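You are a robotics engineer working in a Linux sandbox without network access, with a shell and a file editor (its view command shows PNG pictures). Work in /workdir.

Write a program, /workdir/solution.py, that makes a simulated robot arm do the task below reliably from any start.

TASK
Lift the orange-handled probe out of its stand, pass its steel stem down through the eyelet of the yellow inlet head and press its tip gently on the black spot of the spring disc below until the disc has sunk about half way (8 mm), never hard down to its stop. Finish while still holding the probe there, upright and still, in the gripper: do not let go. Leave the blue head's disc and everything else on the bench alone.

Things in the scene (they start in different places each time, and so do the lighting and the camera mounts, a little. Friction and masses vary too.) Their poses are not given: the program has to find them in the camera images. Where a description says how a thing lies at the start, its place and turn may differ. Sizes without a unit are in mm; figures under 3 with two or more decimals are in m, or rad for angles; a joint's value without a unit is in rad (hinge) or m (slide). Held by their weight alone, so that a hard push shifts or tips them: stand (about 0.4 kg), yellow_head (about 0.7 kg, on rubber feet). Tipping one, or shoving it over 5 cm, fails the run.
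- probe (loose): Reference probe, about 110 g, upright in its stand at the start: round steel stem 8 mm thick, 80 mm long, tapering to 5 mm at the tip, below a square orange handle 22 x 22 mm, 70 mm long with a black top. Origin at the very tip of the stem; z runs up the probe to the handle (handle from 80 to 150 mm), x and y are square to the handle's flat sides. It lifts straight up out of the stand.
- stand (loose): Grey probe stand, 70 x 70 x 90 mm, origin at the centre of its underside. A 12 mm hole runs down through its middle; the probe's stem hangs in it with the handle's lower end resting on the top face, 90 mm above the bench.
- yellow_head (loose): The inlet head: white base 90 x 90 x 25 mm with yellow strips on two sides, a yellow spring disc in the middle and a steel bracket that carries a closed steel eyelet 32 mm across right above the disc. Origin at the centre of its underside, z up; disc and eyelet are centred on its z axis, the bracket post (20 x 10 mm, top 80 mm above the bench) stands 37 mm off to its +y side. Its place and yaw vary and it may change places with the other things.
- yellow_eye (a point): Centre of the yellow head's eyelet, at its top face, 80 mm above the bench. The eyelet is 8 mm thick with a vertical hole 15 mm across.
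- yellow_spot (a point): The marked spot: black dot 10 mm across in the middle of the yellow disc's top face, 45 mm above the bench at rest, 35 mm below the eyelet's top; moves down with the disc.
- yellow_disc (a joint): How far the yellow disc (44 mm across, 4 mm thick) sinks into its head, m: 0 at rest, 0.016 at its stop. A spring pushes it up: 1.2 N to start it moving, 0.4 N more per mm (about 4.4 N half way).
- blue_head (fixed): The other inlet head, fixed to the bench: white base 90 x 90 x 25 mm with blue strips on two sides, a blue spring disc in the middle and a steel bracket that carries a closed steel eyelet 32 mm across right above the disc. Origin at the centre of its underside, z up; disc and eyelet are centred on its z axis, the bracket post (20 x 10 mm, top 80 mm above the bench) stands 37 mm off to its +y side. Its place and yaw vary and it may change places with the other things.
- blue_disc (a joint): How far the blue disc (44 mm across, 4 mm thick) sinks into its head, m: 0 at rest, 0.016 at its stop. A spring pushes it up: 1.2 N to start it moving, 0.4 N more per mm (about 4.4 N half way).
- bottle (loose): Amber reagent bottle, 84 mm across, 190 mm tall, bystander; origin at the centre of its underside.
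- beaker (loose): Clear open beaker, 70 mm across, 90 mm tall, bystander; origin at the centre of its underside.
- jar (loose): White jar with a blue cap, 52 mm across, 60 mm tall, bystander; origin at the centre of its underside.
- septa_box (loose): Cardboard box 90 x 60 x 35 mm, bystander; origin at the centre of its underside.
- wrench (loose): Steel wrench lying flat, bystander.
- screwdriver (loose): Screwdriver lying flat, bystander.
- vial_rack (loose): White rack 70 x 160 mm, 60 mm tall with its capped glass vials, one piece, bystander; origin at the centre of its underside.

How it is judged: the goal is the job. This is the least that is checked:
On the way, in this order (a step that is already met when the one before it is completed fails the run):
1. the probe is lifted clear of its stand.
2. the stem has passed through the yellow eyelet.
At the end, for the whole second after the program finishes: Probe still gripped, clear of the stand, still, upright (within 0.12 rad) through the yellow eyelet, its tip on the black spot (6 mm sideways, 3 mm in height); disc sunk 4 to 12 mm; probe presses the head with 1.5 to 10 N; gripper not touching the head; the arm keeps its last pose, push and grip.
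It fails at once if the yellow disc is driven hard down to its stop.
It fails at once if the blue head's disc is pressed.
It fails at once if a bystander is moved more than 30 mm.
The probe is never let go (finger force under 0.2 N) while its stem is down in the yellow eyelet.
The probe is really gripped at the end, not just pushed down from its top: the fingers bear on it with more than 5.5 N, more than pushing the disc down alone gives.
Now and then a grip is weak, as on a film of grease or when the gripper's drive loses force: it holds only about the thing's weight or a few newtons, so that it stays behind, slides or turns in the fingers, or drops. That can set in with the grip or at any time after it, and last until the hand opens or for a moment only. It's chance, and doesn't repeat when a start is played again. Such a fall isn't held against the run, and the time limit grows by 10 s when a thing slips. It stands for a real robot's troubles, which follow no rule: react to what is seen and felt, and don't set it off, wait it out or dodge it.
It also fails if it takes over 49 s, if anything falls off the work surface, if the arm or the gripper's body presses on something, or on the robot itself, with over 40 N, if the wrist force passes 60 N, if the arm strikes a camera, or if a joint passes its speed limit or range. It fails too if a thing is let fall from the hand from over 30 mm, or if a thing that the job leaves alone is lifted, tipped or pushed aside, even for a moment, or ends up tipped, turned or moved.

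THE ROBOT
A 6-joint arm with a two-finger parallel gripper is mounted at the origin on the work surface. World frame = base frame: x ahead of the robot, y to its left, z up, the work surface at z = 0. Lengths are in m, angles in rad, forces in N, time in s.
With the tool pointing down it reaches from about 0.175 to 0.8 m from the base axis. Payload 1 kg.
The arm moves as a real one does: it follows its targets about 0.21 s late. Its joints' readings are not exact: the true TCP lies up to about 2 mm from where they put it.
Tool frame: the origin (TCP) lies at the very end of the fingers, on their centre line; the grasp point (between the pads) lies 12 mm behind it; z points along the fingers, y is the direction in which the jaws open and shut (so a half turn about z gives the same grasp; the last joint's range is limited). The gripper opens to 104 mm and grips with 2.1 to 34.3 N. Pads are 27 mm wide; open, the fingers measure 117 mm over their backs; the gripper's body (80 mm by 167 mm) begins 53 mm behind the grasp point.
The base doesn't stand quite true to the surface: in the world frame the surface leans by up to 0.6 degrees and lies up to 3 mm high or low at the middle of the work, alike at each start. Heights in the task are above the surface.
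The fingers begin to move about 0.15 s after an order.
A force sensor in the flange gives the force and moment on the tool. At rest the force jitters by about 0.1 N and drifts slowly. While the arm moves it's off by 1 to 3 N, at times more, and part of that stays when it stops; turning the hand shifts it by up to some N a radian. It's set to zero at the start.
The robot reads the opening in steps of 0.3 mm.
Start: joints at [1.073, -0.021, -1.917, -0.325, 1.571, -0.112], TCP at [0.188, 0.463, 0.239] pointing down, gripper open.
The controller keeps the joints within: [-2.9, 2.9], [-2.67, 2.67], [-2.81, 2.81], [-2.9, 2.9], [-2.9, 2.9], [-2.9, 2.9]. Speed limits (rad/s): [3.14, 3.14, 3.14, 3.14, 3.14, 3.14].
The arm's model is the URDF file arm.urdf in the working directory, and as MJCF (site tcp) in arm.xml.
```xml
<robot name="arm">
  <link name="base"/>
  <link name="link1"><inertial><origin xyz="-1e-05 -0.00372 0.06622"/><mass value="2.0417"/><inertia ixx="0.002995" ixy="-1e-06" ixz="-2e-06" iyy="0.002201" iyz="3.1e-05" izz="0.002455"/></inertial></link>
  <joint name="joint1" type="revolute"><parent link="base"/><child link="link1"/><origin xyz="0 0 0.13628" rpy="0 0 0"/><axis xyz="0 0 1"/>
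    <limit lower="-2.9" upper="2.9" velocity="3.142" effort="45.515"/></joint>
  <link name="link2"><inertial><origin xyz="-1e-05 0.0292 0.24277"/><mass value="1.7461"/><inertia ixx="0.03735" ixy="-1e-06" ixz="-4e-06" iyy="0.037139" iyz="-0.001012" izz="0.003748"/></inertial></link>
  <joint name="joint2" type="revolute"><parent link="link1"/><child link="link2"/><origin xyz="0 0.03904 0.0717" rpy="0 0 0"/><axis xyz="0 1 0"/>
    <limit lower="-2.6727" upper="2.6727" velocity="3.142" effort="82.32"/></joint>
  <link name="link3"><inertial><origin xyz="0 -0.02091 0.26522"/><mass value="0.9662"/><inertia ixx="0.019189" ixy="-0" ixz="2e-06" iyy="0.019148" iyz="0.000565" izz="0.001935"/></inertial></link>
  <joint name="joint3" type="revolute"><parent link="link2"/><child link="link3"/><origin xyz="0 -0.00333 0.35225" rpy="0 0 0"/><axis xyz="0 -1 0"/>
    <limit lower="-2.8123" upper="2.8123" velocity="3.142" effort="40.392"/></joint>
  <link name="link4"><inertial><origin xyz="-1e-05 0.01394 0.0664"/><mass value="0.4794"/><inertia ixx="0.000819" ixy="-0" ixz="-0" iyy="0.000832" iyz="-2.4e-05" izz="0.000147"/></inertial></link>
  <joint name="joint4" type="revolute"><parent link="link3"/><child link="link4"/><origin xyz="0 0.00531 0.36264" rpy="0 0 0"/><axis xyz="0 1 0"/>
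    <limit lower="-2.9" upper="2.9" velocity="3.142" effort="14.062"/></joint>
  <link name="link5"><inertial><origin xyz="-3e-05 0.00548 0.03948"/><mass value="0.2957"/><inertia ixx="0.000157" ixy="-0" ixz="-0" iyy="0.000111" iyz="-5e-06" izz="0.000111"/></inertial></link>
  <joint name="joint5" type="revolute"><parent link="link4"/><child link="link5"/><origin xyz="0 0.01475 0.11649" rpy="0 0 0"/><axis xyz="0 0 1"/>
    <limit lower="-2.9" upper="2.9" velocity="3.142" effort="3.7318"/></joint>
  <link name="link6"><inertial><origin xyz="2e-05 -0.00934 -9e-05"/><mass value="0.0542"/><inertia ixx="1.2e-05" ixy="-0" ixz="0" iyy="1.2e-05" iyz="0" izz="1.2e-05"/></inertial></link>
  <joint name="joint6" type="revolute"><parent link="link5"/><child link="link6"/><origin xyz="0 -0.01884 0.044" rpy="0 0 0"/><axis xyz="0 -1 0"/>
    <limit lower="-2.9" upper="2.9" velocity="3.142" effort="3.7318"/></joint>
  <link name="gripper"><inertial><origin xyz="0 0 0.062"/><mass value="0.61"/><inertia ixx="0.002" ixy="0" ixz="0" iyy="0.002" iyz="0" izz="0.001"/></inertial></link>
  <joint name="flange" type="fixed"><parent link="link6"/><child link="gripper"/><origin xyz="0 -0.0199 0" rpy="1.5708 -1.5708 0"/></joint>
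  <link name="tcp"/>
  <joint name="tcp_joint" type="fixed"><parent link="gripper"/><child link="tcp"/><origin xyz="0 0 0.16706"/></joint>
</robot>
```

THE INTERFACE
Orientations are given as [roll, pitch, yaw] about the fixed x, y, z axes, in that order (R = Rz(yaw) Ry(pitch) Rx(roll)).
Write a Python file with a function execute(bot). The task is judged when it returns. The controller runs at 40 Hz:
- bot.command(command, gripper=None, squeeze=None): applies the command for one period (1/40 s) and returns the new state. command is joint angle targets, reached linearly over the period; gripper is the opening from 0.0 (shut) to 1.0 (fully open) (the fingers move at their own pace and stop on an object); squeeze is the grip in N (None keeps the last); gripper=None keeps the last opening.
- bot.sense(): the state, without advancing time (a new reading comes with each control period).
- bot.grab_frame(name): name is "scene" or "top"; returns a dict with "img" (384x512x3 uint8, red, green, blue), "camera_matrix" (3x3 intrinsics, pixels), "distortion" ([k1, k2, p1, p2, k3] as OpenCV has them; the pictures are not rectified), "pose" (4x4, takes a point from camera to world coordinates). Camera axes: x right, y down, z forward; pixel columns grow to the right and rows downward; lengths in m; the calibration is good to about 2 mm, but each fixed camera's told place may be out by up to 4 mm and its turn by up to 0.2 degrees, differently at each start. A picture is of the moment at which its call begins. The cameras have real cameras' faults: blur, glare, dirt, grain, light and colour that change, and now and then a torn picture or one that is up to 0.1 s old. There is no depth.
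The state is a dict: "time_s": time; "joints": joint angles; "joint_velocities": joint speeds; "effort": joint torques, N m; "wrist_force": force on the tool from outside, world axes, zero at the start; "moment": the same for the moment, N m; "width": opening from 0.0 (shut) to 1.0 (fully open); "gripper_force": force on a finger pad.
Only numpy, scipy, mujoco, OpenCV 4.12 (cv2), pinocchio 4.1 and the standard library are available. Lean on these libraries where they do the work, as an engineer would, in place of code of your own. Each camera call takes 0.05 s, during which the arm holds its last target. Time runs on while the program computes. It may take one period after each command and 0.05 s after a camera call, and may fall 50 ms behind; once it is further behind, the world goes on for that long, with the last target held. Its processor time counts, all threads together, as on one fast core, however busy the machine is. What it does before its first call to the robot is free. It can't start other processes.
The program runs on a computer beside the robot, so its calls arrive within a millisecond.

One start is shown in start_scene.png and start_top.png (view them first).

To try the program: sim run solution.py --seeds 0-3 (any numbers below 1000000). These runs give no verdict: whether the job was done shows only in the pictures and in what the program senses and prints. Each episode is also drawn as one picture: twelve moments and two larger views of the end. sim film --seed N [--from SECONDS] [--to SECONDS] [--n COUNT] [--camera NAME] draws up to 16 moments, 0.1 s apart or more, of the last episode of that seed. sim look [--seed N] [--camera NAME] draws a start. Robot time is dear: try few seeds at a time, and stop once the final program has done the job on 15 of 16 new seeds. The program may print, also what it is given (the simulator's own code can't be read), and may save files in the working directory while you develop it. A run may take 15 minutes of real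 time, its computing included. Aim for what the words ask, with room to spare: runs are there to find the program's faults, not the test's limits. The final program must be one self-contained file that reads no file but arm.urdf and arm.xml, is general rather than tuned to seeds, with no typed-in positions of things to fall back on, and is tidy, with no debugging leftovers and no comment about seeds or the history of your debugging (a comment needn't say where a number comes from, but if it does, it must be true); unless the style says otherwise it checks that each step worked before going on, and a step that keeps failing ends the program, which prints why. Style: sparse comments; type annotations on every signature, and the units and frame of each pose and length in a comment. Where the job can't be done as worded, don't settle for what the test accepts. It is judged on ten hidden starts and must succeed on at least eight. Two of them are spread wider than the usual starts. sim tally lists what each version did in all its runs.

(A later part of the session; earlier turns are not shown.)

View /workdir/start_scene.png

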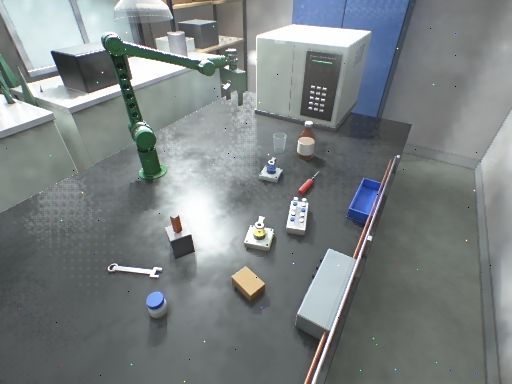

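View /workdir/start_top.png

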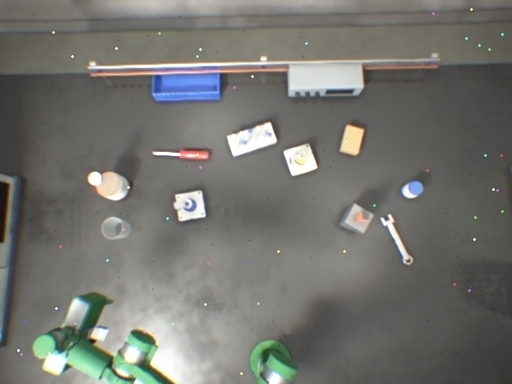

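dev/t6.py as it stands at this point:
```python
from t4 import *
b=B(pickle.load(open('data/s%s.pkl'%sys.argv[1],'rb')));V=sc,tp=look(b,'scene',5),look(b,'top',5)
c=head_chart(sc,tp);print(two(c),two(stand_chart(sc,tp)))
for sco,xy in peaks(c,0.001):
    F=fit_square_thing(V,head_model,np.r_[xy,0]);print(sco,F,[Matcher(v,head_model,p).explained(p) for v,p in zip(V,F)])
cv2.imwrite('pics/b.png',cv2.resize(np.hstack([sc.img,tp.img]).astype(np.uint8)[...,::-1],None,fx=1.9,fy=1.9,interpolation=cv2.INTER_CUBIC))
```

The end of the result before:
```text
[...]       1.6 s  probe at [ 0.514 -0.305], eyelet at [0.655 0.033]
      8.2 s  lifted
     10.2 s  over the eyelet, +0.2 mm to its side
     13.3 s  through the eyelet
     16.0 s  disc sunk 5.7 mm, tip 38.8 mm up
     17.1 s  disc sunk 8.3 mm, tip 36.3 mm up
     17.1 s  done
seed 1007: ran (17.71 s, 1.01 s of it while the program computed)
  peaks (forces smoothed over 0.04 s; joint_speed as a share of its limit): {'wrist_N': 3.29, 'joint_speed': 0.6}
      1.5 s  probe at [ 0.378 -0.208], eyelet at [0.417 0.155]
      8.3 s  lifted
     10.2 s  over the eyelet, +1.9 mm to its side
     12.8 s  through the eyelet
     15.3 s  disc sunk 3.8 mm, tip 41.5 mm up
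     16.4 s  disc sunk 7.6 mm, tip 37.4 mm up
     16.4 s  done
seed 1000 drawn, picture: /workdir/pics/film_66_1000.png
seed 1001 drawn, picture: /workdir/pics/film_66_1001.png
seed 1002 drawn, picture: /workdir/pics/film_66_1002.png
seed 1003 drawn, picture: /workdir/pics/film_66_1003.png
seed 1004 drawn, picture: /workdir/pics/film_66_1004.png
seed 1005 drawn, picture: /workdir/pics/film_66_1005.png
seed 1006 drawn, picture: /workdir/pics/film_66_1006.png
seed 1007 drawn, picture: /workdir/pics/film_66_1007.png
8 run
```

```bash
cd /workdir; sim run solution.py --seeds 1008-1015 | grep -v printed:; python3 - <<'E'
import cv2,glob,numpy as np
ims=[]
for s in range(1000,1016):
    im=cv2.imread(glob.glob(f'pics/film_*_{s}.png')[-1])[675:,600:]
    c=im[70:390,120:440].copy();c=cv2.resize(c,None,fx=1.45,fy=1.45,interpolation=cv2.INTER_CUBIC);cv2.putText(c,str(s),(5,20),0,.7,(0,255,255),2);ims.append(c)
cv2.imwrite('pics/b.png',np.vstack([np.hstack(ims[i:i+4]) for i in range(0,16,4)]))
E
sim tally | tail -20
```

View /workdir/pics/b.png

```text
seed 1008: ran (18.35 s, 1.55 s of it while the program computed)
  peaks (forces smoothed over 0.04 s; joint_speed as a share of its limit): {'wrist_N': 3.33, 'joint_speed': 0.59}
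      2.0 s  probe at [ 0.394 -0.164], eyelet at [0.556 0.34 ]
      8.7 s  lifted
     10.9 s  over the eyelet, +1.9 mm to its side
     13.4 s  through the eyelet
     15.9 s  disc sunk 5.3 mm, tip 41.2 mm up
     17.1 s  disc sunk 7.3 mm, tip 38.4 mm up
     17.1 s  done
seed 1009: ran (18.72 s, 1.02 s of it while the program computed)
  peaks (forces smoothed over 0.04 s; joint_speed as a share of its limit): {'wrist_N': 2.91, 'joint_speed': 0.42}
      1.5 s  probe at [0.478 0.207], eyelet at [ 0.352 -0.342]
      5.3 s  the handle is 0.07 rad askew
      8.4 s  lifted
     11.1 s  over the eyelet, +0.3 mm to its side
     13.7 s  through the eyelet
     16.3 s  disc sunk 5.2 mm, tip 39.7 mm up
     17.4 s  disc sunk 8.2 mm, tip 36.8 mm up
     17.4 s  done
seed 1010: ran (17.95 s, 1.15 s of it while the program computed)
  peaks (forces smoothed over 0.04 s; joint_speed as a share of its limit): {'wrist_N': 3.51, 'joint_speed': 0.43}
      1.6 s  probe at [0.524 0.171], eyelet at [ 0.419 -0.356]
      7.5 s  lifted
     10.2 s  over the eyelet, -0.6 mm to its side
     12.8 s  through the eyelet
     15.6 s  disc sunk 5.3 mm, tip 38.2 mm up
     16.6 s  disc sunk 6.7 mm, tip 35.4 mm up
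     16.6 s  done
seed 1011: ran (17.87 s, 1.12 s of it while the program computed)
  peaks (forces smoothed over 0.04 s; joint_speed as a share of its limit): {'wrist_N': 3.36, 'joint_speed': 0.58}
      1.6 s  probe at [ 0.541 -0.174], eyelet at [0.468 0.297]
      8.1 s  lifted
     10.2 s  over the eyelet, +1.9 mm to its side
     12.7 s  through the eyelet
     15.5 s  disc sunk 5.2 mm, tip 38.4 mm up
     16.6 s  disc sunk 8.4 mm, tip 35.6 mm up
     16.6 s  done
seed 1012: ran (18.08 s, 1.28 s of it while the program computed)
  peaks (forces smoothed over 0.04 s; joint_speed as a share of its limit): {'wrist_N': 3.76, 'joint_speed': 0.61}
      1.8 s  probe at [ 0.4  -0.22], eyelet at [0.418 0.088]
      8.5 s  lifted
     10.3 s  over the eyelet, +1.7 mm to its side
     13.0 s  through the eyelet
     15.7 s  disc sunk 4.7 mm, tip 39.1 mm up
     16.8 s  disc sunk 7.9 mm, tip 35.6 mm up
     16.8 s  done
seed 1013: ran (17.12 s, 0.97 s of it while the program computed)
  peaks (forces smoothed over 0.04 s; joint_speed as a share of its limit): {'wrist_N': 3.6, 'joint_speed': 0.59}
      1.5 s  probe at [ 0.442 -0.136], eyelet at [ 0.534 -0.376]
      7.9 s  lifted
      9.6 s  over the eyelet, -2.3 mm to its side
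     12.2 s  through the eyelet
     14.7 s  disc sunk 4.4 mm, tip 40.7 mm up
     15.8 s  disc sunk 8.0 mm, tip 36.9 mm up
     15.8 s  done
seed 1014: ran (20.85 s, 1.38 s of it while the program computed)
  peaks (forces smoothed over 0.04 s; joint_speed as a share of its limit): {'wrist_N': 3.84, 'joint_speed': 0.58}
      1.9 s  probe at [ 0.546 -0.156], eyelet at [ 0.432 -0.07 ]
      6.3 s  the handle is 0.06 rad askew
      7.6 s  the fingers press with only 3.9 N
     11.7 s  lifted
     13.2 s  over the eyelet, +2.0 mm to its side
     15.7 s  through the eyelet
     18.4 s  disc sunk 4.8 mm, tip 38.5 mm up
     19.6 s  disc sunk 7.9 mm, tip 35.3 mm up
     19.6 s  done
seed 1015: ran (20.26 s, 1.21 s of it while the program computed)
  peaks (forces smoothed over 0.04 s; joint_speed as a share of its limit): {'wrist_N': 3.63, 'joint_speed': 0.54}
      1.7 s  probe at [0.526 0.021], eyelet at [ 0.602 -0.212]
      5.8 s  the handle is 0.16 rad askew
      6.8 s  the handle is 0.27 rad askew
      7.9 s  the handle is 0.06 rad askew
     10.9 s  lifted
     12.7 s  over the eyelet, -0.6 mm to its side
     15.3 s  through the eyelet
     17.9 s  disc sunk 5.2 mm, tip 40.0 mm up
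     19.0 s  disc sunk 6.7 mm, tip 37.1 mm up
     19.0 s  done
seed 1008 drawn, picture: /workdir/pics/film_74_1008.png
seed 1009 drawn, picture: /workdir/pics/film_74_1009.png
seed 1010 drawn, picture: /workdir/pics/film_74_1010.png
seed 1011 drawn, picture: /workdir/pics/film_74_1011.png
seed 1012 drawn, picture: /workdir/pics/film_74_1012.png
seed 1013 drawn, picture: /workdir/pics/film_74_1013.png
seed 1014 drawn, picture: /workdir/pics/film_74_1014.png
seed 1015 drawn, picture: /workdir/pics/film_74_1015.png
8 run
versions 1-8: 46 runs
version 9, dev/f_26.py: 1 runs, on seeds 26; peak wrist force 3 N, highest fall 0 mm, largest shift of a thing to be left alone 0 mm
version 10, dev/f_32.py: 1 runs, on seeds 32; peak wrist force 3 N, highest fall 9 mm, largest shift of a thing to be left alone 0 mm
version 11, dev/f_30.py: 1 runs, on seeds 30; peak wrist force 3 N, highest fall 0 mm, largest shift of a thing to be left alone 0 mm
version 12, dev/f_20.py: 2 runs, on seeds 18,20; peak wrist force 14 N, highest fall 94 mm, largest shift of a thing to be left alone 0 mm
version 13, dev/f_34.py: 1 runs, on seeds 34; peak wrist force 4 N, highest fall 0 mm, largest shift of a thing to be left alone 0 mm
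version 14, dev/f_35.py: 1 runs, on seeds 35; peak wrist force 4 N, highest fall 0 mm, largest shift of a thing to be left alone 0 mm
version 15, dev/f_36.py: 1 runs, on seeds 36; peak wrist force 4 N, highest fall 0 mm, largest shift of a thing to be left alone 0 mm
version 16, dev/f_37.py: 1 runs, on seeds 37; peak wrist force 2 N, highest fall 125 mm, largest shift of a thing to be left alone 0 mm
version 17, dev/f_38.py: 1 runs, on seeds 38; peak wrist force 2 N, highest fall 0 mm, largest shift of a thing to be left alone 0 mm
version 18, dev/f_39.py: 1 runs, on seeds 39; peak wrist force 9 N, highest fall 265 mm, largest shift of a thing to be left alone 0 mm
version 19, dev/f_38.py: 1 runs, on seeds 38; peak wrist force 4 N, highest fall 0 mm, largest shift of a thing to be left alone 0 mm
version 20, solution.py as it stands: 16 runs, on seeds 1000-1015; peak wrist force 4 N, highest fall 0 mm, largest shift of a thing to be left alone 0 mm
```

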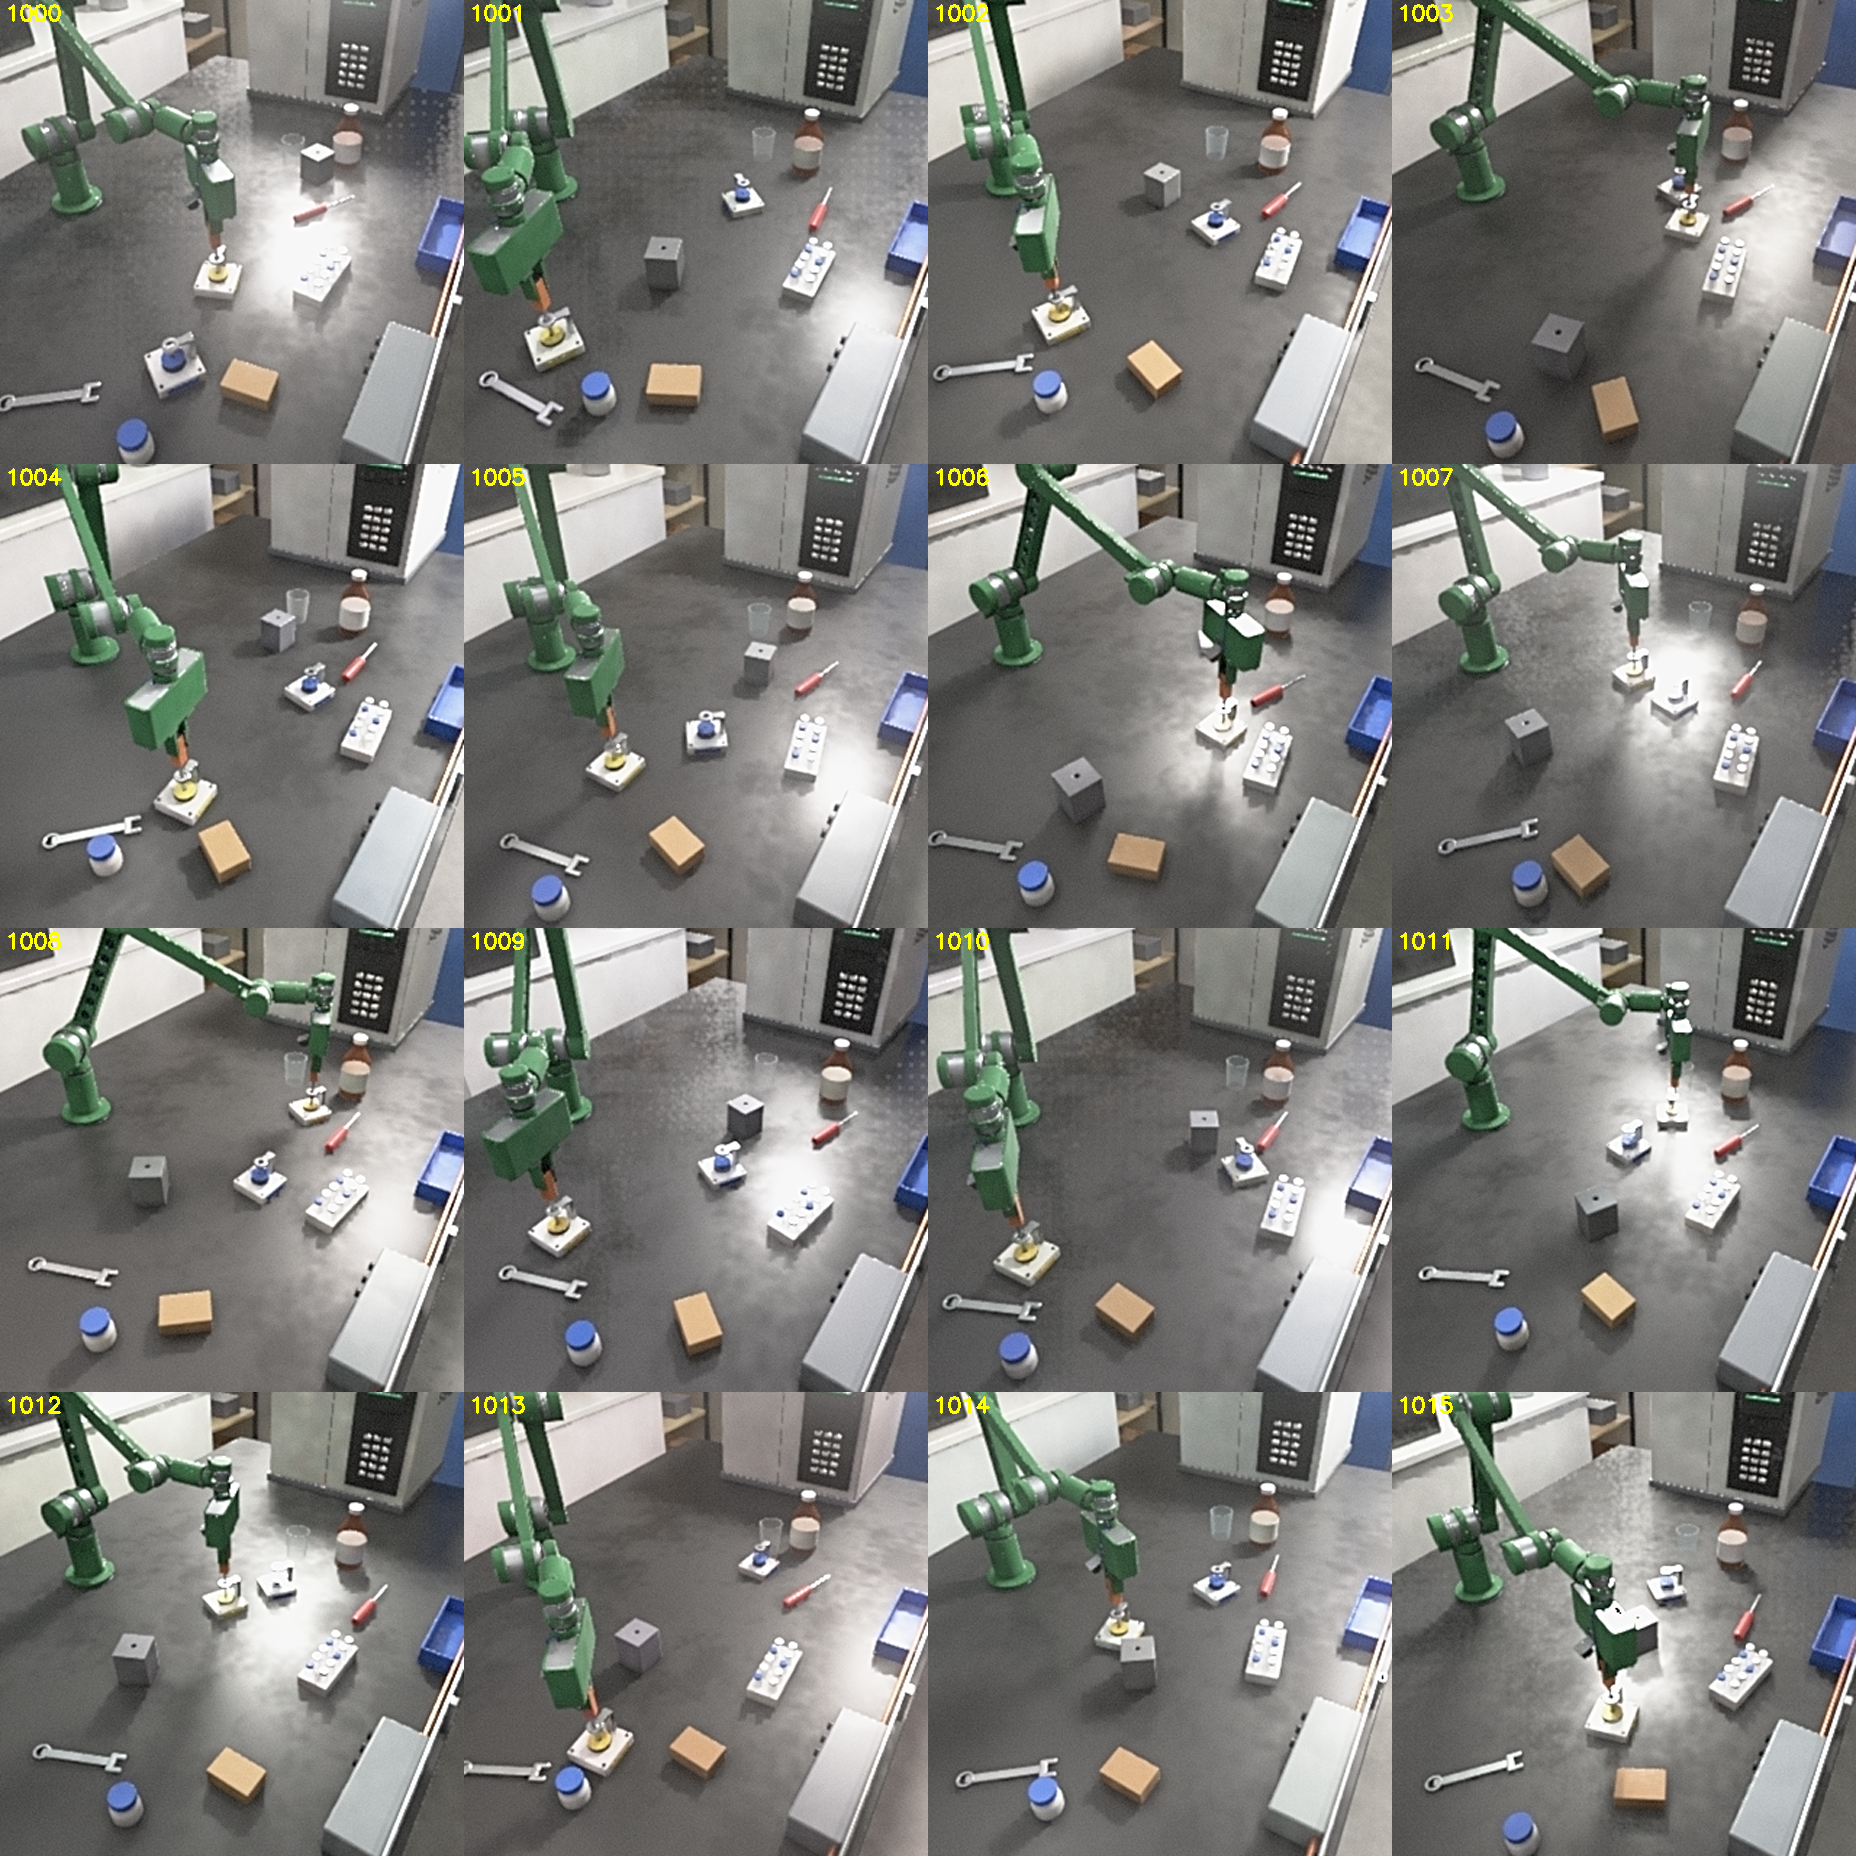

